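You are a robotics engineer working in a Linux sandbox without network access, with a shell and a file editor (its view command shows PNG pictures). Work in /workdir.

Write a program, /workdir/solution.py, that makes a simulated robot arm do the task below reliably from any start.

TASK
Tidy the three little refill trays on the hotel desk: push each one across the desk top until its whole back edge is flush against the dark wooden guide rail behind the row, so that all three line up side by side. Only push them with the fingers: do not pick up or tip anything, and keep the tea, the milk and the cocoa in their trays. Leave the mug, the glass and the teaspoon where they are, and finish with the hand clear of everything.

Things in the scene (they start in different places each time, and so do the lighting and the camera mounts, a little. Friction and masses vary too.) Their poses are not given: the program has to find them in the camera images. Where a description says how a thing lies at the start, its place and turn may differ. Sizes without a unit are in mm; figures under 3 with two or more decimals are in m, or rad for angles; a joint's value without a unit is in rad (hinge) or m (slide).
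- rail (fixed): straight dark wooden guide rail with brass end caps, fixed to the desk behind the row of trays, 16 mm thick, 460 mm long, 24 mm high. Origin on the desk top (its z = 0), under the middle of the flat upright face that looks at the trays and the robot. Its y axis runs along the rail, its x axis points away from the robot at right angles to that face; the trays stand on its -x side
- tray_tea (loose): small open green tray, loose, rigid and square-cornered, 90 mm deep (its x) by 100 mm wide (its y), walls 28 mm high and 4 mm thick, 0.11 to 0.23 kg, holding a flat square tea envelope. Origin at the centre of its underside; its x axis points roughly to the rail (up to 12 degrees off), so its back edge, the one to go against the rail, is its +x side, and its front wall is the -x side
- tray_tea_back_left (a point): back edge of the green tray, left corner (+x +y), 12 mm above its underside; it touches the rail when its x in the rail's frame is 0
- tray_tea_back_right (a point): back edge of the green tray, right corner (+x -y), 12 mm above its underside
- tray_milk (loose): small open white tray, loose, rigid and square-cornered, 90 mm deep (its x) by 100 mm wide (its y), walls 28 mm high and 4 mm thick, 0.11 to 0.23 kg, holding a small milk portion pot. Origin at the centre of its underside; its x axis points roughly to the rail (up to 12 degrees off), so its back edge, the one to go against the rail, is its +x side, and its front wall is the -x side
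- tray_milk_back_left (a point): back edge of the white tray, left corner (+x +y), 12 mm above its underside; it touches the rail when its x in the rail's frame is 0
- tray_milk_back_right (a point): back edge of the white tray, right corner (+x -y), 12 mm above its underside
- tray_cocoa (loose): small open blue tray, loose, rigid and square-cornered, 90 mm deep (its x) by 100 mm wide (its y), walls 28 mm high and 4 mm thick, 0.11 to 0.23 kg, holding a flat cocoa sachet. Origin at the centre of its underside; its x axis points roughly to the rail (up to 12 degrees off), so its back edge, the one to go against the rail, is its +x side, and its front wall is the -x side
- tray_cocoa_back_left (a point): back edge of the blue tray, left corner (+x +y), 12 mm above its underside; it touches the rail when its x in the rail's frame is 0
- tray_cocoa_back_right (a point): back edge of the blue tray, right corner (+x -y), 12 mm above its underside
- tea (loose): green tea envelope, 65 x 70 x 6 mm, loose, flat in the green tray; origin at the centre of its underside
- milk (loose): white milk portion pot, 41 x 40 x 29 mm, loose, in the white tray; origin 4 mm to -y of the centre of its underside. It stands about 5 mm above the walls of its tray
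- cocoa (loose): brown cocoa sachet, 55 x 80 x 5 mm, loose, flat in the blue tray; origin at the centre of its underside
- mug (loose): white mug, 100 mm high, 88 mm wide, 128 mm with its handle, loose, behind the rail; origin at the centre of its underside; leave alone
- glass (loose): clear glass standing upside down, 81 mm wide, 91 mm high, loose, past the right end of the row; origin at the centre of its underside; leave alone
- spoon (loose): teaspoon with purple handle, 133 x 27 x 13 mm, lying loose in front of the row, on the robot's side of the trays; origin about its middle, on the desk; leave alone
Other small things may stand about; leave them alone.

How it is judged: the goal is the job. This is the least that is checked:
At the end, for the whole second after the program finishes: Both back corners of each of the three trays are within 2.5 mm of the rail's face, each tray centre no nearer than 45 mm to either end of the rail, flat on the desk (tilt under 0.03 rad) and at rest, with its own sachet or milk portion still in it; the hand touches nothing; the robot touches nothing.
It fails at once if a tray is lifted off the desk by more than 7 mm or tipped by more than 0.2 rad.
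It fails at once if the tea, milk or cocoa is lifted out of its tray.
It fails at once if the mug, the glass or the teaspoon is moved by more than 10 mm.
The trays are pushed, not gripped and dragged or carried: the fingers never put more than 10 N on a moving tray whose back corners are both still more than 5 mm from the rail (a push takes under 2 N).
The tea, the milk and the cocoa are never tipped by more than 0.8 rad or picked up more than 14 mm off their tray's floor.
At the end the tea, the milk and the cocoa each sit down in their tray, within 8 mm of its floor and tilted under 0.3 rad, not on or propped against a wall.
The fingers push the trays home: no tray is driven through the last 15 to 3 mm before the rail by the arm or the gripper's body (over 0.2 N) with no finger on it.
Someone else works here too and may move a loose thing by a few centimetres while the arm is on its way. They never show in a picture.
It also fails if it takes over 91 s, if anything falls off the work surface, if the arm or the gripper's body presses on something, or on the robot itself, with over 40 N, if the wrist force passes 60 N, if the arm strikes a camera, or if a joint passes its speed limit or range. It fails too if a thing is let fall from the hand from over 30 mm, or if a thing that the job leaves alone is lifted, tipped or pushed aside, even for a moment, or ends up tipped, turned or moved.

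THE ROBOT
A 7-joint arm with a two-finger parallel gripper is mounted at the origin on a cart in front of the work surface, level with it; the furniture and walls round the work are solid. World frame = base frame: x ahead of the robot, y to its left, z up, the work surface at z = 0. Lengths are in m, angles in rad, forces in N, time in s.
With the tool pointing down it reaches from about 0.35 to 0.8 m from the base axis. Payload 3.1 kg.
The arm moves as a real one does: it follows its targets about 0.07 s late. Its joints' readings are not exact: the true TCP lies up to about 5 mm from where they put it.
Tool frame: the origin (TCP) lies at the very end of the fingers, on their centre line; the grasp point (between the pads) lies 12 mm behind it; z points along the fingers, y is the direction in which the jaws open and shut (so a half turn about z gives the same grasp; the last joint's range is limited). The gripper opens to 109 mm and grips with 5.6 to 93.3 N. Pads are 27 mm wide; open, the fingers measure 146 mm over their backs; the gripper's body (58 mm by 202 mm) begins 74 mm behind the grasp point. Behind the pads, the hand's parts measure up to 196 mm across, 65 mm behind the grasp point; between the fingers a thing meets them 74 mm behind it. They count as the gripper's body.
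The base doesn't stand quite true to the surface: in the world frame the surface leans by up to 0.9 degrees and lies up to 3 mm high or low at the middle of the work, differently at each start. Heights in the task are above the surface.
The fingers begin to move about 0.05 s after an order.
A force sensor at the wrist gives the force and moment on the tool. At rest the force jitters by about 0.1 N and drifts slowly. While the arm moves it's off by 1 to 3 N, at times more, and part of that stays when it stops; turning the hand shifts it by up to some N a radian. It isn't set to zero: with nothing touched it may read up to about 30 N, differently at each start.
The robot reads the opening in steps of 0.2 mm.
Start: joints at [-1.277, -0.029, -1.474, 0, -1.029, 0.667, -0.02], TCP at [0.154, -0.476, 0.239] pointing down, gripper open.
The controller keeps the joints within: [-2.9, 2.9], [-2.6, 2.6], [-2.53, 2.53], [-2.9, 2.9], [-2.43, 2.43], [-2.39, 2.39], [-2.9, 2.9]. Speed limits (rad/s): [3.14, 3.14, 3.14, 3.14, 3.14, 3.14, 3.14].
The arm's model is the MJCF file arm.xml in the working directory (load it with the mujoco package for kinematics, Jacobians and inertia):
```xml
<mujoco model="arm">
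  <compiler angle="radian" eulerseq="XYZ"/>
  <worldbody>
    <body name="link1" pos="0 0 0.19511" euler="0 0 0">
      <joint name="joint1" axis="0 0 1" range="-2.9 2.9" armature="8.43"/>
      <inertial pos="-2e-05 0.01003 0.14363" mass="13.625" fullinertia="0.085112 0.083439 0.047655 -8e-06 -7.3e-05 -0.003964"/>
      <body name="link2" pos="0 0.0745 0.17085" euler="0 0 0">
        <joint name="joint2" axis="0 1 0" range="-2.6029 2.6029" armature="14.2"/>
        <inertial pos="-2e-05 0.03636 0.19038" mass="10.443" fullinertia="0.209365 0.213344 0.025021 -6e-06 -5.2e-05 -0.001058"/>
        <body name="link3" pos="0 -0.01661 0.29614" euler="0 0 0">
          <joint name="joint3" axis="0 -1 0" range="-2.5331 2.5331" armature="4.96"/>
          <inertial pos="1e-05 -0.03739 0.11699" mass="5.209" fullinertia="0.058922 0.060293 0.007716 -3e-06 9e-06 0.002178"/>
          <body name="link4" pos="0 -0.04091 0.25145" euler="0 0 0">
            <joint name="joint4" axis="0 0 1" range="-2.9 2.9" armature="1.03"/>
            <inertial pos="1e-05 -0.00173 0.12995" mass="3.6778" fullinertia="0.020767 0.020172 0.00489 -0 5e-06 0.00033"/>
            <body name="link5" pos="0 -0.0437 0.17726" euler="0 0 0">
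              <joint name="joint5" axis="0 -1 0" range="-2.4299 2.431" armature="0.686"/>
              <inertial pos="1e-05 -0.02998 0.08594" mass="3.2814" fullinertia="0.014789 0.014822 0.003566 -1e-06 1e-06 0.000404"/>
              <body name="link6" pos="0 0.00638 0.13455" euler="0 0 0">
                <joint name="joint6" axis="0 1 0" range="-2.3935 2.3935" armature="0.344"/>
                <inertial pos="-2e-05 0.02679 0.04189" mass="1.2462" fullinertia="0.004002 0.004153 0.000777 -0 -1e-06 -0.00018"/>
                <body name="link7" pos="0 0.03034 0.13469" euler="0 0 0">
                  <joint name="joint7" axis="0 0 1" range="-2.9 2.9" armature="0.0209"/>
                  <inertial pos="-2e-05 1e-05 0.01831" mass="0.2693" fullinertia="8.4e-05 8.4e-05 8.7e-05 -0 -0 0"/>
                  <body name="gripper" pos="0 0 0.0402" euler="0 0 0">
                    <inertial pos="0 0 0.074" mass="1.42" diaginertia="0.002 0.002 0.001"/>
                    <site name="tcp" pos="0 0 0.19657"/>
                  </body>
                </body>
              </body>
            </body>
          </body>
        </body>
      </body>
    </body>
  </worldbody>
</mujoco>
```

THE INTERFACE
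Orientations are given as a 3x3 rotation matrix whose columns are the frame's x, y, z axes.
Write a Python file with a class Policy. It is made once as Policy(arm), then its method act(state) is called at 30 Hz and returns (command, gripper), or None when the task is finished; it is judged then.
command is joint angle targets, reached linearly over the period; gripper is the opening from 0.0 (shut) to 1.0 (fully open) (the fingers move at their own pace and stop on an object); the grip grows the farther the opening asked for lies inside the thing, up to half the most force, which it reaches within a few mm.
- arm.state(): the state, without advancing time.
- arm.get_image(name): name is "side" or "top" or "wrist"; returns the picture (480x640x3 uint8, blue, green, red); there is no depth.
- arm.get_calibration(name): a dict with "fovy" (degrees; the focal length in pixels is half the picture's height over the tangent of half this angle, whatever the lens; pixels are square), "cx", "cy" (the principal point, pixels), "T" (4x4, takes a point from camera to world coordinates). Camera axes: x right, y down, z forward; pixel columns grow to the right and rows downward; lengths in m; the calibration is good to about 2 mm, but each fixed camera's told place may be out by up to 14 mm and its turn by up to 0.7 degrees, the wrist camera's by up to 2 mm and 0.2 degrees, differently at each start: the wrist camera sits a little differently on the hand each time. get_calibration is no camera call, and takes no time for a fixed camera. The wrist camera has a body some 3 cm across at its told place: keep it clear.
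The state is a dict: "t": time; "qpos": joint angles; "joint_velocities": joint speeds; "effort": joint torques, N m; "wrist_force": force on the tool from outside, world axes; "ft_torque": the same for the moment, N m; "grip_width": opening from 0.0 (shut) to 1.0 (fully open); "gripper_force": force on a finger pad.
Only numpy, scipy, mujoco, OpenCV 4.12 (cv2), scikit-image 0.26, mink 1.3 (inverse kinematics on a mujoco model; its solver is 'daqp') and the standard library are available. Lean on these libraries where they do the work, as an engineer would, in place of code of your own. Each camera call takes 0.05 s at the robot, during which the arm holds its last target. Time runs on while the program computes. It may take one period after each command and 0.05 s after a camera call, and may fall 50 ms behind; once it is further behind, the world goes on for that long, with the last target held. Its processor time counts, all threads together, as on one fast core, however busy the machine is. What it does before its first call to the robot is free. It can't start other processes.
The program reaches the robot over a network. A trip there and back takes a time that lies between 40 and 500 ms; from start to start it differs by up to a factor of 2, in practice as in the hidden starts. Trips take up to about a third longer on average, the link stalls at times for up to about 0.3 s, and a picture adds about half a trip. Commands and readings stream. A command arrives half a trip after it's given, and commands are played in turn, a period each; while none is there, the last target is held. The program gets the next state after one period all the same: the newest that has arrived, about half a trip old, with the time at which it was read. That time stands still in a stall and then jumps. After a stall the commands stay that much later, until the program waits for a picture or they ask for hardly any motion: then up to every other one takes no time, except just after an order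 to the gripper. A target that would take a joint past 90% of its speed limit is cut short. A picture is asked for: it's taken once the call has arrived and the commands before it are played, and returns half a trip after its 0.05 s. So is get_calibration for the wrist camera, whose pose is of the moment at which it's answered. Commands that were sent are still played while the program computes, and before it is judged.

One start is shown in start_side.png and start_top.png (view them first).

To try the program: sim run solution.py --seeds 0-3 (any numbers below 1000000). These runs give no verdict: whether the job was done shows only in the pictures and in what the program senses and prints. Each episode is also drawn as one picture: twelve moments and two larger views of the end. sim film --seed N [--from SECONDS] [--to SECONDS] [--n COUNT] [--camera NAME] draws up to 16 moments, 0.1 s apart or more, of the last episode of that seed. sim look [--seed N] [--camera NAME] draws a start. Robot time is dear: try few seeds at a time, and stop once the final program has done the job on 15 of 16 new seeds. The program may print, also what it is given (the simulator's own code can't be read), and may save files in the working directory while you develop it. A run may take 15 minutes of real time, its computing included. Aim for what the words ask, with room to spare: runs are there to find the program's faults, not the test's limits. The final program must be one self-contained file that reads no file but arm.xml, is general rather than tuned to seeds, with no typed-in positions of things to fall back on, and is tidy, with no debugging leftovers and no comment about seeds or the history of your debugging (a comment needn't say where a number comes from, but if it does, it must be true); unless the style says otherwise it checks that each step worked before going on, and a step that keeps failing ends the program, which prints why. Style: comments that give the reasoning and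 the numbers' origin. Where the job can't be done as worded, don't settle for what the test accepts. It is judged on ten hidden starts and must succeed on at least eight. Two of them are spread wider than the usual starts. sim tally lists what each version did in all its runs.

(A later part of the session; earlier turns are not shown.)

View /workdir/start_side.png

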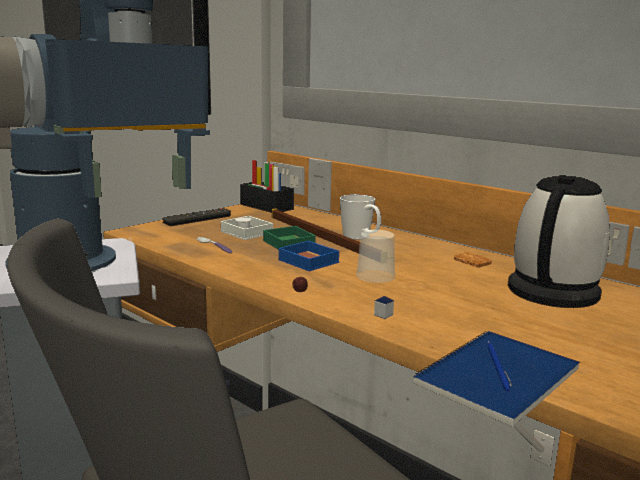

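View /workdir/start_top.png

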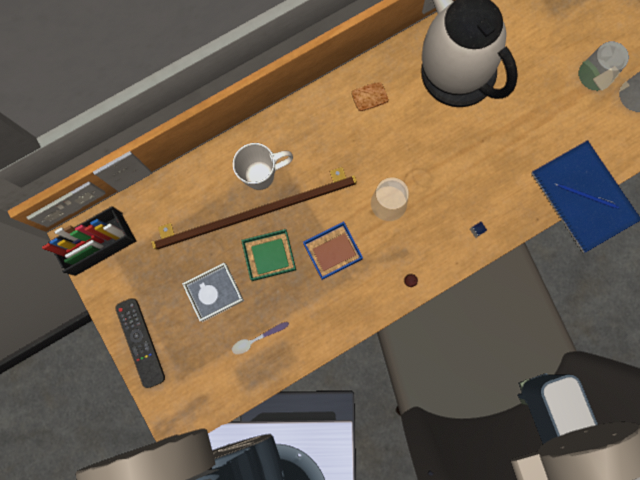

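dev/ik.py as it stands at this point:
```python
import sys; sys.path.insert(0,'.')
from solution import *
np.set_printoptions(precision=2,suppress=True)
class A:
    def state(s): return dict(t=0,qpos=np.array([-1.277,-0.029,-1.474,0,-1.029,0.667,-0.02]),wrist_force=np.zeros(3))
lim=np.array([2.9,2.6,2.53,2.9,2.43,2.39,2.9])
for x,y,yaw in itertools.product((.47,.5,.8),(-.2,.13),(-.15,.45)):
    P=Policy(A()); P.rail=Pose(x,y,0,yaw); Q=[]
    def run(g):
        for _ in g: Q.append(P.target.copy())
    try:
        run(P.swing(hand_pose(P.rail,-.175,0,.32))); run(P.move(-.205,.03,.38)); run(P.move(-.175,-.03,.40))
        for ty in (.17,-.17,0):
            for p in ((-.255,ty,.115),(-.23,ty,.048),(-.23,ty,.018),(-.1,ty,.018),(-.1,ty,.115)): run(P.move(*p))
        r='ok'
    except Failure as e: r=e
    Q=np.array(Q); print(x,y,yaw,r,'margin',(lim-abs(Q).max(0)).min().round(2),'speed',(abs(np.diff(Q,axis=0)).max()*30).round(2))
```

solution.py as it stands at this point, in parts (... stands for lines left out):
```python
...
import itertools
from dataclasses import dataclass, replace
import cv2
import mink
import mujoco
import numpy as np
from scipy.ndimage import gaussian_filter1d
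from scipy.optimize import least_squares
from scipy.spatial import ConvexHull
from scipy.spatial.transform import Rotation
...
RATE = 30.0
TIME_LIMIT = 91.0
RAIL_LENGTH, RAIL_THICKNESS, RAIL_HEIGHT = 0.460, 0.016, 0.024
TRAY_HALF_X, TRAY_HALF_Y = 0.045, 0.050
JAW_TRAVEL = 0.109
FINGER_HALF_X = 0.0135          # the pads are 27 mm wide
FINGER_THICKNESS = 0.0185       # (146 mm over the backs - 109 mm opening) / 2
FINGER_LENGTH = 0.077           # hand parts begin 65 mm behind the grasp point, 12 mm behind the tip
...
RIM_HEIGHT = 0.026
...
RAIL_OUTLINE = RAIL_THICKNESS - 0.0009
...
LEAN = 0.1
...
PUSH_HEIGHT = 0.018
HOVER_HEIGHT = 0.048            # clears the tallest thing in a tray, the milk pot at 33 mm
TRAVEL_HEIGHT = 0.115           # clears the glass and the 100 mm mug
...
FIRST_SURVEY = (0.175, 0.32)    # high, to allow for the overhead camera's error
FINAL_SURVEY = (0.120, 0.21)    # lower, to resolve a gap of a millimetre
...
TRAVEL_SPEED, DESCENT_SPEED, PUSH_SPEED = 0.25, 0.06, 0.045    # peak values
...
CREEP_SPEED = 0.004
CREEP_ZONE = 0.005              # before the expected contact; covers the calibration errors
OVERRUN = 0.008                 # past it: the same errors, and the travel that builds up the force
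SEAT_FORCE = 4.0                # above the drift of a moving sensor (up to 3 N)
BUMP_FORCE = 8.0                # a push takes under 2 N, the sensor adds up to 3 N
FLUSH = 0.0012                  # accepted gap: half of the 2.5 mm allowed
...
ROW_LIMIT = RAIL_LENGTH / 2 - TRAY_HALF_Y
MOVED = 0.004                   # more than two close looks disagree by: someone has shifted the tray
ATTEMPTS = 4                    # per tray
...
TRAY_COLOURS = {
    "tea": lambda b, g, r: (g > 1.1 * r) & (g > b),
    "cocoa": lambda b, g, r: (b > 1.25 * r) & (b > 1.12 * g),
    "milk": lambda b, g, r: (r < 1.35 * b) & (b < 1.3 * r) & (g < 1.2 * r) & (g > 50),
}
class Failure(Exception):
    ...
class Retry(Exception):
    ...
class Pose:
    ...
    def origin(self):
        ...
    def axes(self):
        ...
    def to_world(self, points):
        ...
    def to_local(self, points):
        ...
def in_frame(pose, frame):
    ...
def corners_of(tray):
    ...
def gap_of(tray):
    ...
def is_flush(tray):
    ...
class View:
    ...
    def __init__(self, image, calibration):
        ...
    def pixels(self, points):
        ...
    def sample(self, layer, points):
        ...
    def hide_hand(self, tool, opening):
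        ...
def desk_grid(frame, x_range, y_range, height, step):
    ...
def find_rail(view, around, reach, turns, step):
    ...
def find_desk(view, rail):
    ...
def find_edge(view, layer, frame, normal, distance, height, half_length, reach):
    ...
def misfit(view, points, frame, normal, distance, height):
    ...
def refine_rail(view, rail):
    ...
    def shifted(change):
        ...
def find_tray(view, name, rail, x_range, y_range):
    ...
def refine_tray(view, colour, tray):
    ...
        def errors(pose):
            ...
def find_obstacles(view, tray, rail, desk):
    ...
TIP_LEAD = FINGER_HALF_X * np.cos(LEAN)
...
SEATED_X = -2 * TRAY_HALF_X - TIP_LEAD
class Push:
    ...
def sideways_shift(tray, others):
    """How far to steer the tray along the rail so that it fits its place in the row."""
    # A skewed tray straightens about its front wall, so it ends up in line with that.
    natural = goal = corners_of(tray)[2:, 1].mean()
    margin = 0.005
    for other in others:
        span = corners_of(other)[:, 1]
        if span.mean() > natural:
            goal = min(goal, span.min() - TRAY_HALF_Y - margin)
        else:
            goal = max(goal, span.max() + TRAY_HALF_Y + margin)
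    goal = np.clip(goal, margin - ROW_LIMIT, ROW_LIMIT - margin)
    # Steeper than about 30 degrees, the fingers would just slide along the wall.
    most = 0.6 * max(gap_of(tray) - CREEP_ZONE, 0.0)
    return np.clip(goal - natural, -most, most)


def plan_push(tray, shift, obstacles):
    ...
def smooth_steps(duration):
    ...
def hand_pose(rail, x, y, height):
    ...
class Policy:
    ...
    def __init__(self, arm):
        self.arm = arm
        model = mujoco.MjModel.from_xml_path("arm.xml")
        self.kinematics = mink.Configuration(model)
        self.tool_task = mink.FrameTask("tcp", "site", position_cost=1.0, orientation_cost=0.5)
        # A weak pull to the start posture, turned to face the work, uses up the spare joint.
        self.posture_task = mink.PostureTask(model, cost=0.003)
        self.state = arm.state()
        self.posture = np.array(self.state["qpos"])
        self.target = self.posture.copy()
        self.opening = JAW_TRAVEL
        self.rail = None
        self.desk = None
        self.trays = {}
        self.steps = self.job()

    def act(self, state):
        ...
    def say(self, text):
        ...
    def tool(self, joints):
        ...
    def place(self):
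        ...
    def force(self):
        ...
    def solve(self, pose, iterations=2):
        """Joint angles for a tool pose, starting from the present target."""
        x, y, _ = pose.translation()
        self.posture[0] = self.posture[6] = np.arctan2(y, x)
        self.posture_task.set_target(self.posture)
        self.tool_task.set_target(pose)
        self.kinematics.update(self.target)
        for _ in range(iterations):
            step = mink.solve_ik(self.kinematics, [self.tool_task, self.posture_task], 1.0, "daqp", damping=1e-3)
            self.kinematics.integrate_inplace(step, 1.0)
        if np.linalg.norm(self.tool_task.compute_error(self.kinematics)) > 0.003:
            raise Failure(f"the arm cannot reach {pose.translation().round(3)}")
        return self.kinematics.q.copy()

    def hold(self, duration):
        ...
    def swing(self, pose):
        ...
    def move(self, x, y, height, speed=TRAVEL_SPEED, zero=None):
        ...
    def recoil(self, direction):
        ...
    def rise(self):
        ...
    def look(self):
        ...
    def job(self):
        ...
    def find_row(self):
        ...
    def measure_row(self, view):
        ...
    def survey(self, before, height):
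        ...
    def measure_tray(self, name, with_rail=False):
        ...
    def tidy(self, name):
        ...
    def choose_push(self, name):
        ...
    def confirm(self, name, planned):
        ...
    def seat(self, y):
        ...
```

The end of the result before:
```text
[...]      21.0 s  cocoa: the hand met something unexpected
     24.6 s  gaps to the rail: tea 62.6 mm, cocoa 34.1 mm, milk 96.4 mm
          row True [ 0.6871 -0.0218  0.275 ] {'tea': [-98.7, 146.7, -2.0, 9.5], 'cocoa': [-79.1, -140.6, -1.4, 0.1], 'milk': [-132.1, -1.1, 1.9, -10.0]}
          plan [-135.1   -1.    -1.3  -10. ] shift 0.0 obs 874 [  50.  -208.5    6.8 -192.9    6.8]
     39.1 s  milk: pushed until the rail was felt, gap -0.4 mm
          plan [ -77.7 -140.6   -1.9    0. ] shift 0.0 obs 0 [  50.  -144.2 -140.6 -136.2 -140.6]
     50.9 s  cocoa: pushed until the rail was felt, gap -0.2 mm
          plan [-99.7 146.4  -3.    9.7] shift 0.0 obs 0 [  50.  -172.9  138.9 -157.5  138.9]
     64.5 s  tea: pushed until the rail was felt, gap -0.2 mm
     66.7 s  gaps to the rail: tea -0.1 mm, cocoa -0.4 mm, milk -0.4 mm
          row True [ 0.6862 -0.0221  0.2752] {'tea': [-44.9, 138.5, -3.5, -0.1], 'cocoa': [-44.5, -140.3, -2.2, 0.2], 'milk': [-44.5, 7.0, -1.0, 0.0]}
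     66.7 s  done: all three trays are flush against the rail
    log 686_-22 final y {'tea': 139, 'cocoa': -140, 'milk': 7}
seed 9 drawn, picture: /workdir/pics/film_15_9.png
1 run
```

```bash
cd /workdir; python - <<'E'
s=open('solution.py').read()
def rep(a,b):
    global s
    assert s.count(a)==1,a
    s=s.replace(a,b)
rep('''        self.state = arm.state()
        self.posture =''','''        # Stay 0.05 rad inside the joints' ranges, since their readings are not exact.
        self.limits = [mink.ConfigurationLimit(model, min_distance_from_limits=0.05)]
        self.state = arm.state()
        self.posture =''')
rep('''[self.tool_task, self.posture_task], 1.0, "daqp", damping=1e-3)''','''[self.tool_task, self.posture_task], 1.0, "daqp",
                                 damping=1e-3, limits=self.limits)''')
open('solution.py','w').write(s)
E
python dev/ik.py; cat solution.py; awk 'length>120' solution.py
```

```text
0.47 -0.2 -0.15 ok margin 0.05 speed 1.22
0.47 -0.2 0.45 ok margin 0.05 speed 1.29
0.47 0.13 -0.15 ok margin 0.05 speed 1.29
0.47 0.13 0.45 ok margin 0.05 speed 1.29
0.5 -0.2 -0.15 ok margin 0.1 speed 1.28
0.5 -0.2 0.45 ok margin 0.08 speed 1.28
0.5 0.13 -0.15 ok margin 0.05 speed 1.28
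0.5 0.13 0.45 ok margin 0.08 speed 1.29
0.8 -0.2 -0.15 ok margin 0.94 speed 1.28
0.8 -0.2 0.45 the arm cannot reach [ 0.78 -0.4   0.09] margin 0.79 speed 1.27
0.8 0.13 -0.15 ok margin 0.79 speed 1.29
0.8 0.13 0.45 ok margin 0.79 speed 1.3
"""Push three refill trays flush against the guide rail.

The overhead camera only finds the rail roughly (it may be 30 mm out).  All
that the fingers rely on is measured with the wrist camera from close by, so
that the errors of the joint readings largely cancel.  Each tray is pushed by
its front wall with both fingers, half open and square to the rail: two
contacts straighten a skewed tray as it slides.  The last millimetres are crept
until the wrist feels the rail, and the result is checked in a picture.

Lengths are in m, angles in rad, forces in N, times in s.
"""
import itertools
from dataclasses import dataclass, replace

import cv2
import mink
import mujoco
import numpy as np
from scipy.ndimage import gaussian_filter1d
from scipy.optimize import least_squares
from scipy.spatial import ConvexHull
from scipy.spatial.transform import Rotation

# ---- Given by the task -------------------------------------------------------
RATE = 30.0
TIME_LIMIT = 91.0
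RAIL_LENGTH, RAIL_THICKNESS, RAIL_HEIGHT = 0.460, 0.016, 0.024
TRAY_HALF_X, TRAY_HALF_Y = 0.045, 0.050
JAW_TRAVEL = 0.109
FINGER_HALF_X = 0.0135          # the pads are 27 mm wide
FINGER_THICKNESS = 0.0185       # (146 mm over the backs - 109 mm opening) / 2
FINGER_LENGTH = 0.077           # hand parts begin 65 mm behind the grasp point, 12 mm behind the tip

# ---- Outlines as the wrist camera sees them ----------------------------------
# The 4 mm walls are rounded on top, so from above their outline lies 2 mm below their 28 mm.
RIM_HEIGHT = 0.026
# The rail's edges are rounded too: measured with trays pressed against its face,
# its far outline falls 0.9 mm short of its thickness.
RAIL_OUTLINE = RAIL_THICKNESS - 0.0009

# ---- How the hand is held ----------------------------------------------------
# Leaning back makes the tips touch first, below the rail's top, so that seating
# cannot lever the tray over the rail; it also turns the camera towards the rail.
LEAN = 0.1
# Fingertip heights above the desk.  At 18 mm the tips overlap the 28 mm wall well,
# yet pass over the 13 mm spoon, and the hand's parts (95 mm) over the 91 mm glass.
PUSH_HEIGHT = 0.018
HOVER_HEIGHT = 0.048            # clears the tallest thing in a tray, the milk pot at 33 mm
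TRAVEL_HEIGHT = 0.115           # clears the glass and the 100 mm mug
# (distance before the rail, height) from which the wrist camera sees the whole row.
FIRST_SURVEY = (0.175, 0.32)    # high, to allow for the overhead camera's error
FINAL_SURVEY = (0.120, 0.21)    # lower, to resolve a gap of a millimetre

# ---- Pushing -----------------------------------------------------------------
TRAVEL_SPEED, DESCENT_SPEED, PUSH_SPEED = 0.25, 0.06, 0.045    # peak values
# The arm yields about 3 N a millimetre (measured), and at this speed it runs on
# about 1 mm while the news of a contact travels.
CREEP_SPEED = 0.004
CREEP_ZONE = 0.005              # before the expected contact; covers the calibration errors
OVERRUN = 0.008                 # past it: the same errors, and the travel that builds up the force
SEAT_FORCE = 4.0                # above the drift of a moving sensor (up to 3 N)
BUMP_FORCE = 8.0                # a push takes under 2 N, the sensor adds up to 3 N
FLUSH = 0.0012                  # accepted gap: half of the 2.5 mm allowed
# Farthest a tray's centre may be from the rail's middle with all its back edge on the rail.
ROW_LIMIT = RAIL_LENGTH / 2 - TRAY_HALF_Y
MOVED = 0.004                   # more than two close looks disagree by: someone has shifted the tray
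ATTEMPTS = 4                    # per tray

# Colour tests on (blue, green, red).  The desk is orange, so under a tinted lamp
# too none of them fires on it.
TRAY_COLOURS = {
    "tea": lambda b, g, r: (g > 1.1 * r) & (g > b),
    "cocoa": lambda b, g, r: (b > 1.25 * r) & (b > 1.12 * g),
    "milk": lambda b, g, r: (r < 1.35 * b) & (b < 1.3 * r) & (g < 1.2 * r) & (g > 50),
}


class Failure(Exception):
    """The job cannot go on."""


class Retry(Exception):
    """This attempt at a tray did not work; another may."""


@dataclass(frozen=True)
class Pose:
    """A frame lying on the desk; z is the desk's height there as the robot measures it."""
    x: float
    y: float
    z: float
    yaw: float

    @property
    def origin(self):
        return np.array([self.x, self.y, self.z])

    @property
    def axes(self):
        c, s = np.cos(self.yaw), np.sin(self.yaw)
        return np.array([[c, -s, 0.0], [s, c, 0.0], [0.0, 0.0, 1.0]])

    def to_world(self, points):
        return np.asarray(points) @ self.axes.T + self.origin

    def to_local(self, points):
        return (np.asarray(points) - self.origin) @ self.axes


def in_frame(pose, frame):
    """`pose` as seen from `frame`; z stays the desk's height."""
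    x, y, _ = frame.to_local(pose.origin)
    return Pose(x, y, pose.z, pose.yaw - frame.yaw)


# Trays are kept in the rail's frame, so that their gaps outlast a new measurement of the rail.
def corners_of(tray):
    """The (x, y) of a tray's back left, back right, front left and front right corners."""
    return tray.to_world([(sx * TRAY_HALF_X, sy * TRAY_HALF_Y, 0.0) for sx in (1, -1) for sy in (1, -1)])[:, :2]


def gap_of(tray):
    """Distance from the rail's face of the back corner that is farther from it."""
    return -corners_of(tray)[:2, 0].min()


def is_flush(tray):
    # A tray that seems to be inside the rail has been mismeasured, so that does not count.
    return -2 * FLUSH < gap_of(tray) < FLUSH


# ---- Vision ------------------------------------------------------------------
class View:
    """A picture with its camera's geometry and a mask of the pixels that show the scene."""

    def __init__(self, image, calibration):
        self.image = image.astype(np.float32)
        self.usable = np.ones(image.shape[:2], np.float32)
        focal = image.shape[0] / 2 / np.tan(np.radians(calibration["fovy"]) / 2)
        lens = np.array([[focal, 0, calibration["cx"]], [0, focal, calibration["cy"]], [0, 0, 1]])
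        pose = np.asarray(calibration["T"])
        self.eye = pose[:3, 3]
        self.projection = lens @ pose[:3, :3].T

    def pixels(self, points):
        p = (points - self.eye) @ self.projection.T
        return (p[..., :2] / p[..., 2:]).astype(np.float32)

    def sample(self, layer, points):
        """Values of a picture-sized layer at a 2-D array of world points; 0 off the picture."""
        return cv2.remap(layer, self.pixels(points), None, cv2.INTER_LINEAR)

    def hide_hand(self, tool, opening):
        """Mask the fingers and the body, padded by 4 mm for the camera mount's error."""
        pad = 0.004
        across = (-FINGER_HALF_X - pad, FINGER_HALF_X + pad)
        inner, outer = opening / 2 - pad, opening / 2 + FINGER_THICKNESS + pad
        boxes = [(across, (side * inner, side * outer), (-FINGER_LENGTH, 0.0)) for side in (1, -1)]
        boxes.append(((-0.029, 0.029), (-0.101, 0.101), (-0.1, -FINGER_LENGTH)))
        for box in boxes:
            corners = np.array(list(itertools.product(*box))) @ tool[:3, :3].T + tool[:3, 3]
            cv2.fillConvexPoly(self.usable, cv2.convexHull(self.pixels(corners).astype(np.int32)), 0)


def desk_grid(frame, x_range, y_range, height, step):
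    """World points of a level grid in `frame`; rows run along x, columns along y."""
    x, y = np.meshgrid(np.arange(*x_range, step), np.arange(*y_range, step), indexing="ij")
    return frame.to_world(np.stack([x, y, np.full_like(x, height)], axis=-1))


def find_rail(view, around, reach, turns, step):
    """Find a dark line of the rail's length with bare desk on both sides, or None."""
    # Green separates rail and desk best; its logarithm makes the contrast independent of the lamp.
    blue, green, red = cv2.split(view.image)
    light = np.log(green + 10) * view.usable
    wood = (red > 1.3 * blue).astype(np.float32)
    flank = round(0.022 / step)
    # The foot of the desk's back board is such a line too, but has no trays before it.
    colours = [TRAY_COLOURS[name](blue, green, red).astype(np.float32) for name in ("tea", "cocoa")]
    row_size = (round(RAIL_LENGTH / step), round(0.16 / step))
    beyond = 0.06                       # the line must not go on for this far past the rail's ends
    cells = round((RAIL_LENGTH / 2 + beyond) / step)
    along = np.abs(np.arange(-cells, cells + 1)) * step
    lengthwise = np.where(along < RAIL_LENGTH / 2, 1.0, -2.0) * step / RAIL_LENGTH
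    crosswise = cv2.getGaussianKernel(2 * flank + 1, RAIL_THICKNESS / 4 / step)
    wide = reach + RAIL_LENGTH / 2 + beyond
    best_score, best = 0.55, None       # over half of the length must look like rail
    for turn in turns:
        frame = replace(around, yaw=around.yaw + turn)
        grid = desk_grid(frame, (-reach, reach), (-wide, wide), RAIL_HEIGHT, step)
        flat = view.sample(light, grid)
        sides = flat * (view.sample(wood, grid) > 0.5)
        dip = np.minimum(np.roll(sides, flank, 0), np.roll(sides, -flank, 0)) - flat
        line = np.clip(dip / 0.3, 0, 1) * (flat > 0)        # a quarter darker counts in full
        score = cv2.sepFilter2D(line, -1, lengthwise, crosswise, borderType=cv2.BORDER_CONSTANT)
        before = grid - 0.11 * frame.axes[:, 0]
        for colour in colours:
            # A tray's rim alone covers 2% of the row; ask for a quarter of that.
            score *= cv2.blur(view.sample(colour, before), row_size, borderType=cv2.BORDER_CONSTANT) > 0.005
        _, peak, _, (col, row) = cv2.minMaxLoc(score)
        if peak > best_score:
            x, y, _ = grid[row, col] - frame.axes[:, 0] * RAIL_THICKNESS / 2
            best_score, best = peak, replace(frame, x=x, y=y)
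    return best


def find_desk(view, rail):
    """The desk's outline in the rail's frame, as rows (a, b, c) with a x + b y + c < 0 inside."""
    grid = desk_grid(rail, (-0.5, 0.15), (-0.6, 0.6), 0.0, 0.004)
    blue, _, red = cv2.split(view.sample(view.image, grid) + 5)
    warmth, local = np.log(red / blue), rail.to_local(grid)[..., :2]
    # Behind the rail there is mostly desk; the chair and the floor are under half as warm.
    wood = warmth > 0.7 * np.median(warmth[(local[..., 0] > 0) & (np.abs(local[..., 1]) < RAIL_LENGTH / 2)])
    _, labels, stats, _ = cv2.connectedComponentsWithStats(cv2.erode(wood.astype(np.uint8), np.ones((3, 3))))
    return ConvexHull(local[labels == 1 + stats[1:, cv2.CC_STAT_AREA].argmax()]).equations


def find_edge(view, layer, frame, normal, distance, height, half_length, reach):
    """World points where `layer` rises most steeply across an expected straight edge.

    The edge lies `distance` along `normal` in `frame` and is sought `reach` either way.
    """
    along = np.arange(-half_length, half_length, 0.003)[:, None, None]
    step = 0.0002
    across = np.arange(-reach, reach, step)[None, :, None]
    tangent = np.array([-normal[1], normal[0], 0.0])
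    points = frame.to_world(along * tangent + (distance + across) * normal + (0, 0, height))
    # Smooth over about a pixel, whatever its size on the desk.
    middle = view.pixels(points[len(points) // 2, :2])
    per_pixel = 1 / np.linalg.norm(middle[1] - middle[0])
    slope = per_pixel * gaussian_filter1d(view.sample(layer, points), per_pixel, order=1, mode="nearest")
    rows, peak = np.arange(len(points)), slope.argmax(axis=1)
    visible = view.sample(view.usable, points).min(axis=1) > 0.99
    sharp = slope[rows, peak] > 4.0     # grey levels a pixel; the wood's grain is gentler
    return points[rows, peak][visible & sharp]


def misfit(view, points, frame, normal, distance, height):
    """How far outside an edge of `frame` the lines of sight through `points` pass."""
    rays = points - view.eye
    hits = view.eye + rays * ((frame.z + height - view.eye[2]) / rays[:, 2:])
    return frame.to_local(hits) @ normal - distance


def refine_rail(view, rail):
    """Fit the rail's far top edge, the one that no tray can hide; None if it isn't seen."""
    edge = (np.array([1.0, 0.0, 0.0]), RAIL_OUTLINE, RAIL_HEIGHT)

    def shifted(change):
        x, y, _ = rail.to_world([change[0], 0, 0])
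        return replace(rail, x=x, y=y, yaw=rail.yaw + change[1])

    # The first search spans the rail's thickness, so that the step from rail to desk
    # is in it and outdoes the weaker one from the rail's shaded face to its top.
    green = np.ascontiguousarray(view.image[..., 1])
    for reach in (RAIL_THICKNESS, 0.003):
        points = find_edge(view, green, rail, *edge, RAIL_LENGTH / 2 - 0.01, reach)
        if len(points) < 40:            # 120 mm of edge
            return None
        fit = least_squares(lambda c: 1e3 * misfit(view, points, shifted(c), *edge), [0.0, 0.0],
                            loss="cauchy", f_scale=0.5)
        rail = shifted(fit.x)
    # It is the far edge only if there is still dark rail 11 mm before it, and desk just after.
    probes = np.stack([points + offset * rail.axes[:, 0] for offset in (-0.011, 0.004)])
    before, after = np.median(view.sample(green, probes), axis=1)
    return rail if np.mean(np.abs(fit.fun) < 1.0) > 0.6 and before < 0.85 * after else None


def find_tray(view, name, rail, x_range, y_range):
    """World pose of a tray whose centre lies in the given part of the rail's frame, or None."""
    colour = TRAY_COLOURS[name](*cv2.split(view.image)).astype(np.float32) * view.usable
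    step, half = 0.002, 0.080           # the template's grid and half size
    # The lit rim always shows its colour.  Where the shaded walls do as well, the
    # coloured band is centred on half their height, so both levels are tried.
    grids = [desk_grid(rail, np.add(x_range, (-half, half)), np.add(y_range, (-half, half)), height, step)
             for height in (RIM_HEIGHT, RIM_HEIGHT / 2)]
    flats = [view.sample(colour, grid) for grid in grids]
    cells = round(half / step)
    x, y = np.mgrid[-cells:cells + 1, -cells:cells + 1] * step
    best_score, best = 0.25, None       # lenient, since the outline fit rejects what is no tray
    for turn in np.radians(np.arange(-32, 33, 4)):
        c, s = np.cos(turn), np.sin(turn)
        outside = np.maximum(np.abs(c * x + s * y) - TRAY_HALF_X, np.abs(c * y - s * x) - TRAY_HALF_Y)
        wall, surround = (outside > -0.005) & (outside < 0.001), (outside > 0.003) & (outside < 0.011)
        template = (wall / wall.sum() - surround / surround.sum()).astype(np.float32)
        for grid, flat in zip(grids, flats):
            _, peak, _, (col, row) = cv2.minMaxLoc(cv2.matchTemplate(flat, template, cv2.TM_CCORR))
< truncated lines 300-411 >
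... outer > TRAY_HALF_Y or max(abs(offset), abs(y - tray.y)) > outer - 0.008:
            continue
        wall_x = middle[0] + slope * offset - abs(slope) * outer
        x = wall_x - standoff - TIP_LEAD
        # Distance from the obstacles to the two strips that the fingers sweep up to the wall.
        dx = np.maximum(x - FINGER_HALF_X - obstacles[:, 0], obstacles[:, 0] - middle[0])
        dy = np.abs(np.abs(obstacles[:, 1] - y) - (opening / 2 + outer) / 2) - FINGER_THICKNESS / 2
        # More than 10 mm of room is no better; under 4 mm, calibration errors could use it up.
        room = np.hypot(np.maximum(dx, 0), np.maximum(dy, 0)).min(initial=0.010)
        cost = -10 * room + abs(opening - 0.05) + 2 * abs(offset) - standoff
        if room > 0.004 and cost < best_cost:
            best_cost, best = cost, Push(opening, x, y, middle[0] - TIP_LEAD, y + shift)
    return best


# ---- The arm -----------------------------------------------------------------
def smooth_steps(duration):
    """Minimum-jerk progress from 0 to 1, a value a period; its peak rate is 1.875 / duration."""
    count = int(np.ceil(duration * RATE))
    u = np.arange(1, count + 1) / count
    return u ** 3 * (10 - 15 * u + 6 * u * u)


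def hand_pose(rail, x, y, height):
    """Tool pose with the jaws along the rail and the camera on the rail's side."""
    turn = Rotation.from_euler("ZY", [rail.yaw, np.pi - LEAN]).as_matrix()
    return mink.SE3.from_rotation_and_translation(mink.SO3.from_matrix(turn), rail.to_world([x, y, height]))


class Policy:
    """The job is written as generators that yield once for every command period."""

    def __init__(self, arm):
        self.arm = arm
        model = mujoco.MjModel.from_xml_path("arm.xml")
        self.kinematics = mink.Configuration(model)
        self.tool_task = mink.FrameTask("tcp", "site", position_cost=1.0, orientation_cost=0.5)
        # A weak pull to the start posture, turned to face the work, uses up the spare joint.
        self.posture_task = mink.PostureTask(model, cost=0.003)
        # Stay 0.05 rad inside the joints' ranges, since their readings are not exact.
        self.limits = [mink.ConfigurationLimit(model, min_distance_from_limits=0.05)]
        self.state = arm.state()
        self.posture = np.array(self.state["qpos"])
        self.target = self.posture.copy()
        self.opening = JAW_TRAVEL
        self.rail = None
        self.desk = None
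        self.trays = {}
        self.steps = self.job()

    def act(self, state):
        self.state = state
        try:
            next(self.steps)
        except StopIteration:
            return None
        return self.target.copy(), self.opening / JAW_TRAVEL

    def say(self, text):
        print(f"{self.state['t']:5.1f} s  {text}")

    def tool(self, joints):
        self.kinematics.update(joints)
        return self.kinematics.get_transform_frame_to_world("tcp", "site")

    def place(self):
        """The commanded TCP in the rail's frame."""
        return self.rail.to_local(self.tool(self.target).translation())

    def force(self):
        """The wrist force in the rail's axes, with the sensor's unknown offset."""
        return np.asarray(self.state["wrist_force"]) @ self.rail.axes

    def solve(self, pose, iterations=2):
        """Joint angles for a tool pose, starting from the present target."""
        x, y, _ = pose.translation()
        self.posture[0] = self.posture[6] = np.arctan2(y, x)
        self.posture_task.set_target(self.posture)
        self.tool_task.set_target(pose)
        self.kinematics.update(self.target)
        for _ in range(iterations):
            step = mink.solve_ik(self.kinematics, [self.tool_task, self.posture_task], 1.0, "daqp",
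                                 damping=1e-3, limits=self.limits)
            self.kinematics.integrate_inplace(step, 1.0)
        if np.linalg.norm(self.tool_task.compute_error(self.kinematics)) > 0.003:
            raise Failure(f"the arm cannot reach {pose.translation().round(3)}")
        return self.kinematics.q.copy()

    def hold(self, duration):
        for _ in range(round(duration * RATE)):
            yield

    def swing(self, pose):
        """A joint-space move, for the long turn about the base."""
        start, end = self.target, self.solve(pose, iterations=50)
        # A peak of 1.3 rad/s is about 40% of the joints' limit.
        for share in smooth_steps(max(1.0, 1.875 * np.abs(end - start).max() / 1.3)):
            self.target = start + share * (end - start)
            yield

    def move(self, x, y, height, speed=TRAVEL_SPEED, zero=None):
        """A straight move in the rail's frame; given the sensor's `zero`, it gives up on a bump."""
        start, end = self.tool(self.target), hand_pose(self.rail, x, y, height)
        distance = np.linalg.norm(end.translation() - start.translation())
        # The second term keeps the peak acceleration, 5.8 distance / duration^2, to 0.7 m/s^2.
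        for share in smooth_steps(max(1.875 * distance / speed, np.sqrt(5.8 * distance / 0.7), 0.2)):
            if zero is not None and np.linalg.norm(self.force() - zero) > BUMP_FORCE:
                yield from self.recoil((end.translation() - start.translation()) @ self.rail.axes)
                raise Retry("the hand met something unexpected")
            self.target = self.solve(start.interpolate(end, share))
            yield

    def recoil(self, direction):
        """End a contact: go 5 mm back along `direction` from where the arm really is."""
        actual = self.rail.to_local(self.tool(self.state["qpos"]).translation())
        yield from self.move(*(actual - 0.005 * np.asarray(direction) / np.linalg.norm(direction)))

    def rise(self):
        x, y, height = self.place()
        if height < TRAVEL_HEIGHT - 0.005:
            yield from self.move(x, y, TRAVEL_HEIGHT)

    def look(self):
        """Let the arm catch up with its target (0.07 s late), then take a wrist picture."""
        yield from self.hold(0.2)
        view = View(self.arm.get_image("wrist"), self.arm.get_calibration("wrist"))
        self.state = self.arm.state()
        view.hide_hand(self.tool(self.target).as_matrix(), self.state["grip_width"] * JAW_TRAVEL)
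        return view

    # ---- The job -------------------------------------------------------------
    def job(self):
        try:
            yield from self.find_row()
            attempts = dict.fromkeys(self.trays, 0)
            while waiting := [n for n, tray in self.trays.items() if not is_flush(tray)]:
                # The tray nearest the rail first: it can't be in the others' way afterwards.
                name = min(waiting, key=lambda n: (attempts[n], gap_of(self.trays[n])))
                attempts[name] += 1
                if attempts[name] > ATTEMPTS:
                    raise Failure(f"the {name} tray is not flush after {ATTEMPTS} attempts")
                if self.state["t"] > TIME_LIMIT - 15:       # about what an attempt takes
                    raise Failure(f"no time is left to push the {name} tray")
                try:
                    yield from self.tidy(name)
                except Retry as problem:
                    self.say(f"{name}: {problem}")
                    yield from self.rise()
                    yield from self.survey(*FIRST_SURVEY)
                if all(is_flush(tray) for tray in self.trays.values()):
                    # A tray done earlier may have been disturbed since.
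                    yield from self.survey(*FINAL_SURVEY)
            for name, tray in self.trays.items():
                if abs(tray.y) > ROW_LIMIT:     # once it is flush, a push from the front can't steer it
                    raise Failure(f"the {name} tray is flush but sticks out past the rail's end")
            self.say("done: all three trays are flush against the rail")
        except Failure as problem:
            self.say(f"giving up: {problem}")
            if self.rail is not None:
                yield from self.rise()
        yield from self.hold(0.3)

    def find_row(self):
        """Find the rail from overhead, go there and measure it and the trays properly."""
        # Search the arm's whole reach (0.35 to 0.8 m) for a rail that faces the robot.
        reach = Pose(0.575, 0.0, 0.0, 0.0)
        for _ in range(3):
            view = View(self.arm.get_image("top"), self.arm.get_calibration("top"))
            rail = find_rail(view, reach, 0.26, np.radians(np.arange(-45, 46, 1.5)), 0.004)
            if rail is not None:
                break
        else:
            raise Failure("the overhead camera does not show the rail")
        self.desk = find_desk(view, rail)
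        yield from self.swing(hand_pose(rail, -FIRST_SURVEY[0], 0.0, FIRST_SURVEY[1]))
        for _ in range(3):
            view = yield from self.look()
            self.rail = find_rail(view, rail, 0.08, np.radians(np.arange(-3, 3.1, 0.5)), 0.002)
            if self.rail is not None:
                break
        else:
            raise Failure("the wrist camera does not show the rail")
        if not self.measure_row(view):
            yield from self.survey(*FIRST_SURVEY)

    def measure_row(self, view):
        """Update all the trays and the rail from one picture; False if one is not seen."""
        trays, rails = {}, []
        for name in TRAY_COLOURS:
            tray = find_tray(view, name, self.rail, (-0.22, -0.035), (-0.25, 0.25))
            # The desk leans, so each gap is measured with the rail at that tray's height.
            rail = tray and refine_rail(view, replace(self.rail, z=tray.z))
            if rail is None:
                return False
            trays[name] = in_frame(tray, rail)
            rails.append(rail)
        self.rail, self.trays = sorted(rails, key=lambda rail: rail.z)[1], trays
        self.say("gaps to the rail: " + ", ".join(f"{n} {1e3 * gap_of(t):.1f} mm" for n, t in trays.items()))
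        return True

    def survey(self, before, height):
        """Look at the whole row, from other places if the first does not show everything."""
        for back, aside, up in ((0, 0, 0), (0.03, 0.03, 0.06), (0.0, -0.03, 0.08)):
            yield from self.move(-before - back, aside, height + up)
            if self.measure_row((yield from self.look())):
                return
        raise Failure("the rail and the three trays cannot all be seen")

    def measure_tray(self, name, with_rail=False):
        """Take a close look at one tray, which someone may have moved by some centimetres."""
        view = yield from self.look()
        last, leeway = self.trays[name], np.array([-0.06, 0.06])
        tray = find_tray(view, name, self.rail, last.x + leeway, last.y + leeway)
        if tray is None:
            raise Retry("the tray is not where it was expected")
        # Heights from now on are taken from the desk under this tray.
        rail = replace(self.rail, z=tray.z)
        if with_rail and (rail := refine_rail(view, rail)) is None:
            raise Retry("the rail cannot be seen behind the tray")
        self.rail, self.trays[name] = rail, in_frame(tray, rail)
        return view

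    def tidy(self, name):
        """One attempt at a tray: get behind it, push it home, check."""
        push = yield from self.choose_push(name)
        self.opening = push.opening
        # Look again just above the walls and once more behind the tray: the plan
        # only holds while nobody has moved it.
        planned = corners_of(self.trays[name])
        yield from self.move(push.start_x, push.start_y, HOVER_HEIGHT)
        yield from self.confirm(name, planned)
        yield from self.move(push.start_x, push.start_y, PUSH_HEIGHT, DESCENT_SPEED, zero=self.force())
        yield from self.confirm(name, planned)

        zero = self.force()
        pause_x = max(SEATED_X - CREEP_ZONE, push.start_x)
        if abs(push.end_y - push.start_y) > 0.002 and push.touch_x < pause_x:
            # Steering needs friction, so meet the wall squarely before going aslant.
            yield from self.move(push.touch_x, push.start_y, PUSH_HEIGHT, PUSH_SPEED, zero)
        yield from self.move(pause_x, push.end_y, PUSH_HEIGHT, PUSH_SPEED, zero)
        felt = yield from self.seat(push.end_y)
        # Let go of the wall before rising, or friction would lift the tray's front.
        yield from self.recoil([1.0, 0.0, 0.0])
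        yield from self.rise()
        if not felt:
            raise Retry("the rail was not felt where it was expected")
        self.trays[name] = Pose(-TRAY_HALF_X, push.end_y, self.rail.z, 0.0)
        yield from self.measure_tray(name, with_rail=True)
        self.say(f"{name}: pushed until the rail was felt, gap {1e3 * gap_of(self.trays[name]):.1f} mm")

    def choose_push(self, name):
        """Look at the tray and the desk before it, and pick where the fingers go."""
        for _ in range(3):
            # From 55 mm before the front wall the camera sees both the tray and the landing place.
            x, y = corners_of(self.trays[name])[2:].mean(axis=0)
            yield from self.move(x - 0.055, y, TRAVEL_HEIGHT)
            view = yield from self.measure_tray(name)
            tray = self.trays[name]
            if np.linalg.norm(corners_of(tray)[2:].mean(axis=0) - (x, y)) < 0.012:
                break
            self.say(f"{name}: the tray has been moved")
        shift = sideways_shift(tray, [t for n, t in self.trays.items() if n != name])
        # Keep away from everything if there is room; if not, pass over the spoon.
        for obstacles in find_obstacles(view, tray, self.rail, self.desk):
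            if push := plan_push(tray, shift, obstacles):
                return push
        raise Retry("there is no room for the fingers in front of the tray")

    def confirm(self, name, planned):
        """Check that the jaws and the tray's corners are as the plan assumed."""
        yield from self.measure_tray(name)
        if abs(self.state["grip_width"] * JAW_TRAVEL - self.opening) > 0.003:
            raise Retry("the jaws did not reach their opening")
        if np.abs(corners_of(self.trays[name]) - planned).max() > MOVED:
            raise Retry("the tray has been moved")

    def seat(self, y):
        """Creep on until the rail pushes back; returns whether it did."""
        # The sensor's zero shifts with motion, so take it afresh once the readings have caught up.
        yield from self.hold(0.3)
        zero, x, read_at = self.force()[0], self.place()[0], None
        while x < SEATED_X + OVERRUN:
            if zero - self.force()[0] > SEAT_FORCE:
                return True
            if self.state["t"] != read_at:      # don't creep on blindly while the link stalls
                x += CREEP_SPEED / RATE
                self.target = self.solve(hand_pose(self.rail, x, y, PUSH_HEIGHT))
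            read_at = self.state["t"]
            yield
        return False
```

```bash
cd /workdir; python - <<'E'
s=open('solution.py').read()
def rep(a,b):
    global s
    assert s.count(a)==1,a
    s=s.replace(a,b)
rep("Green separates rail and desk best;","Green separates rail and desk well;")
rep('''# The arm yields about 3 N a millimetre (measured), and at this speed it runs on
# about 1 mm while the news of a contact travels.''','''# Against the rail the force grows by about 3 N a millimetre (measured), and at this
# speed the arm runs on about 1 mm while the news of the contact travels.''')
rep("# more than two close looks disagree by: someone has shifted the tray","# close looks agree to about 1 mm, so a change this big is a real one")
rep("# Steeper than about 30 degrees, the fingers would just slide along the wall.","# Only friction takes the tray sideways, so the slant is kept to about 30 degrees.")
rep("are under half as warm.","are far less warm.")
rep('''# Colour tests on (blue, green, red).  The desk is orange, so under a tinted lamp
# too none of them fires on it.''','''# Colour tests on (blue, green, red).  They are ratios, loose enough for a tinted
# lamp, and need only tell a tray from its neighbours and from the orange desk.''')
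open('solution.py','w').write(s)
E
sed -n 296,415p solution.py; md5sum solution.py; sim run solution.py --seeds 100-103
```

```text
    near = desk_grid(tray, (-0.06, 0.06), (-0.06, 0.06), RIM_HEIGHT, 0.001)
    outside = (np.abs(tray.to_local(near)[..., :2]) - (TRAY_HALF_X, TRAY_HALF_Y)).max(axis=-1)
    wall = view.sample(view.image, near)[(view.sample(colour, near) > 0.5) & (np.abs(outside) < 0.006)]
    if len(wall) == 0:
        return None
    rim = np.median(wall[wall.sum(axis=1) >= np.percentile(wall.sum(axis=1), 70)], axis=0)
    # This mix of red and blue is zero on the tray however it is shaded, and high on the desk.
    warmth = view.image[..., 2] - rim[2] / rim[0] * view.image[..., 0]
    # Behind the back wall there may be the rail's dark face, on which that mix is low too.
    unlike_rim = np.linalg.norm(view.image - rim, axis=-1)
    sides = {"back": (0, 1, unlike_rim), "front": (0, -1, warmth), "left": (1, 1, warmth), "right": (1, -1, warmth)}
    for reach in (0.008, 0.004, 0.003):
        edges = {}
        for side, (axis, sign, layer) in sides.items():
            normal = sign * np.eye(3)[axis]
            distance, half_length = np.roll([TRAY_HALF_X, TRAY_HALF_Y], axis)
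            # A wall seen from outside ends at its foot, one seen from inside at its rim.
            height = 0.0 if tray.to_local(view.eye) @ normal > distance else RIM_HEIGHT
            points = find_edge(view, layer, tray, normal, distance, height, half_length - 0.008, reach)
            if len(points) >= 6:
                edges[side] = (points, normal, distance, height)
        if len(edges) < 3:              # three sides fix place, turn and size
            return None

        def errors(pose):
            return [1e3 * misfit(view, points, Pose(*pose), *edge) for points, *edge in edges.values()]

        fit = least_squares(lambda pose: np.concatenate(errors(pose)), [tray.x, tray.y, tray.z, tray.yaw],
                            loss="cauchy", f_scale=0.5)
        tray = Pose(*fit.x)
    # A neighbour may hide one side wall, but front and back decide the gap and must both fit.
    poor = {side for side, error in zip(edges, errors(fit.x)) if np.median(np.abs(error)) > 1.0}
    if len(edges) - len(poor) < 3 or poor & {"front", "back"}:
        return None
    # The desk's height is told to within 3 mm; its lean and the joints' errors add about 10 mm.
    return tray if abs(tray.z) < 0.02 else None


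def find_obstacles(view, tray, rail, desk):
    """Whatever is not bare desk near the tray's front: (x, y) points in the rail's frame.

    Returns all the points, and those among them that don't have the low spoon's colours.
    """
    grid = desk_grid(rail, (tray.x - 0.12, tray.x), (tray.y - 0.09, tray.y + 0.09), PUSH_HEIGHT, 0.001)
    local = rail.to_local(grid)
    seen = view.sample(view.usable, grid) > 0.99
    # What shows past the desk's edge lies far below; the outline is good to about 10 mm.
    seen &= (local[..., :2] @ desk[:, :2].T + desk[:, 2]).max(axis=-1) < -0.010
    # Leave out the tray itself and the 3 mm by which parallax and blur widen it.
    seen &= (np.abs(tray.to_local(local)[..., :2]) > (TRAY_HALF_X + 0.003, TRAY_HALF_Y + 0.003)).any(axis=-1)
    blue, green, red = cv2.split(cv2.GaussianBlur(view.sample(view.image, grid), (3, 3), 0) + 5)
    shades = np.log(np.stack([red / green, blue / green, red], axis=-1))
    # Most of the patch is desk.  Grain and shadow change its brightness much more than its hue.
    odd = seen & (np.abs(shades - np.median(shades[seen], axis=0)) > (0.17, 0.22, 0.6)).any(axis=-1)
    spoon = (blue > 0.8 * green) & (red > 0.9 * green) & (red < 1.3 * blue) & (blue > 70)
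    # Opening removes specks of grain and the blurred fringes of things.
    return [local[cv2.morphologyEx(mask.astype(np.uint8), cv2.MORPH_OPEN, np.ones((4, 4))) > 0, :2]
            for mask in (odd, odd & ~spoon)]


# ---- Planning a push (in the rail's frame) -----------------------------------
# From the TCP to the leading edge of the leaning fingertips.
TIP_LEAD = FINGER_HALF_X * np.cos(LEAN)
# The TCP's x when it holds a tray against the rail.
SEATED_X = -2 * TRAY_HALF_X - TIP_LEAD


@dataclass(frozen=True)
class Push:
    opening: float      # of the jaws
    start_x: float      # where the fingers come down
    start_y: float
    touch_x: float      # where they meet the middle of the front wall
    end_y: float


def sideways_shift(tray, others):
    """How far to steer the tray along the rail so that it fits its place in the row."""
    # A skewed tray straightens about its front wall, so it ends up in line with that.
    natural = goal = corners_of(tray)[2:, 1].mean()
    margin = 0.005
    for other in others:
        span = corners_of(other)[:, 1]
        if span.mean() > natural:
            goal = min(goal, span.min() - TRAY_HALF_Y - margin)
        else:
            goal = max(goal, span.max() + TRAY_HALF_Y + margin)
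    goal = np.clip(goal, margin - ROW_LIMIT, ROW_LIMIT - margin)
    # Only friction takes the tray sideways, so the slant is kept to about 30 degrees.
    most = 0.6 * max(gap_of(tray) - CREEP_ZONE, 0.0)
    return np.clip(goal - natural, -most, most)


def plan_push(tray, shift, obstacles):
    """The widest, most central pair of contacts that keeps clear of the obstacles, or None."""
    left, right = corners_of(tray)[2:]
    middle = (left + right) / 2
    slope = (left[0] - right[0]) / (left[1] - right[1])
    best_cost, best = np.inf, None
    for opening, offset, standoff in itertools.product(
            np.arange(0, 0.061, 0.01), np.arange(-0.02, 0.021, 0.005), (0.008, 0.005)):
        y, outer = middle[1] + offset, opening / 2 + FINGER_THICKNESS
        # Both fingers stay on the wall, with the tray's centre well between their outer edges.
        if abs(offset) + outer > TRAY_HALF_Y or max(abs(offset), abs(y - tray.y)) > outer - 0.008:
            continue
        wall_x = middle[0] + slope * offset - abs(slope) * outer
        x = wall_x - standoff - TIP_LEAD
        # Distance from the obstacles to the two strips that the fingers sweep up to the wall.
        dx = np.maximum(x - FINGER_HALF_X - obstacles[:, 0], obstacles[:, 0] - middle[0])
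        dy = np.abs(np.abs(obstacles[:, 1] - y) - (opening / 2 + outer) / 2) - FINGER_THICKNESS / 2
        # More than 10 mm of room is no better; under 4 mm, calibration errors could use it up.
        room = np.hypot(np.maximum(dx, 0), np.maximum(dy, 0)).min(initial=0.010)
        cost = -10 * room + abs(opening - 0.05) + 2 * abs(offset) - standoff
        if room > 0.004 and cost < best_cost:
            best_cost, best = cost, Push(opening, x, y, middle[0] - TIP_LEAD, y + shift)
    return best


# ---- The arm -----------------------------------------------------------------
def smooth_steps(duration):
a6251353e1a5aebabb84de7fe8b42269  solution.py
seed 100: ran (48.24 s, 0.62 s of it while the program computed)
  peaks (forces smoothed over 0.04 s; joint_speed as a share of its limit): {'wrist_N': 11.74, 'joint_speed': 0.41}
  printed:
      2.9 s  gaps to the rail: tea 63.7 mm, cocoa 58.6 mm, milk 44.7 mm
     16.4 s  milk: pushed until the rail was felt, gap -0.3 mm
     31.1 s  cocoa: pushed until the rail was felt, gap -0.2 mm
     44.4 s  tea: pushed until the rail was felt, gap 0.1 mm
     46.2 s  gaps to the rail: tea 0.1 mm, cocoa -0.1 mm, milk -0.4 mm
     46.2 s  done: all three trays are flush against the rail
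seed 101: ran (47.93 s, 0.77 s of it while the program computed)
  peaks (forces smoothed over 0.04 s; joint_speed as a share of its limit): {'wrist_N': 11.03, 'joint_speed': 0.42}
  printed:
      2.8 s  gaps to the rail: tea 69.8 mm, cocoa 77.1 mm, milk 44.5 mm
     15.8 s  milk: pushed until the rail was felt, gap 0.0 mm
     29.2 s  tea: pushed until the rail was felt, gap 0.2 mm
     43.8 s  cocoa: pushed until the rail was felt, gap 0.2 mm
     46.0 s  gaps to the rail: tea 0.1 mm, cocoa 0.3 mm, milk -0.1 mm
     46.0 s  done: all three trays are flush against the rail
seed 102: ran (43.6 s, 0.57 s of it while the program computed)
  peaks (forces smoothed over 0.04 s; joint_speed as a share of its limit): {'wrist_N': 10.12, 'joint_speed': 0.41}
  printed:
      3.1 s  gaps to the rail: tea 41.4 mm, cocoa 66.5 mm, milk 53.4 mm
     15.1 s  tea: pushed until the rail was felt, gap 0.1 mm
     26.9 s  milk: pushed until the rail was felt, gap -0.2 mm
     39.7 s  cocoa: pushed until the rail was felt, gap -0.2 mm
     41.6 s  gaps to the rail: tea 0.2 mm, cocoa -0.1 mm, milk -0.4 mm
     41.6 s  done: all three trays are flush against the rail
seed 103: ran (45.39 s, 0.54 s of it while the program computed)
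  peaks (forces smoothed over 0.04 s; joint_speed as a share of its limit): {'wrist_N': 10.68, 'joint_speed': 0.41}
  printed:
      3.0 s  gaps to the rail: tea 50.4 mm, cocoa 76.1 mm, milk 59.3 mm
     15.6 s  tea: pushed until the rail was felt, gap 0.3 mm
     28.1 s  milk: pushed until the rail was felt, gap -0.3 mm
     41.4 s  cocoa: pushed until the rail was felt, gap 0.1 mm
     43.4 s  gaps to the rail: tea -0.1 mm, cocoa -0.0 mm, milk -0.1 mm
     43.4 s  done: all three trays are flush against the rail
seed 100 drawn, picture: /workdir/pics/film_19_100.png
seed 101 drawn, picture: /workdir/pics/film_19_101.png
seed 102 drawn, picture: /workdir/pics/film_19_102.png
seed 103 drawn, picture: /workdir/pics/film_19_103.png
4 run
```

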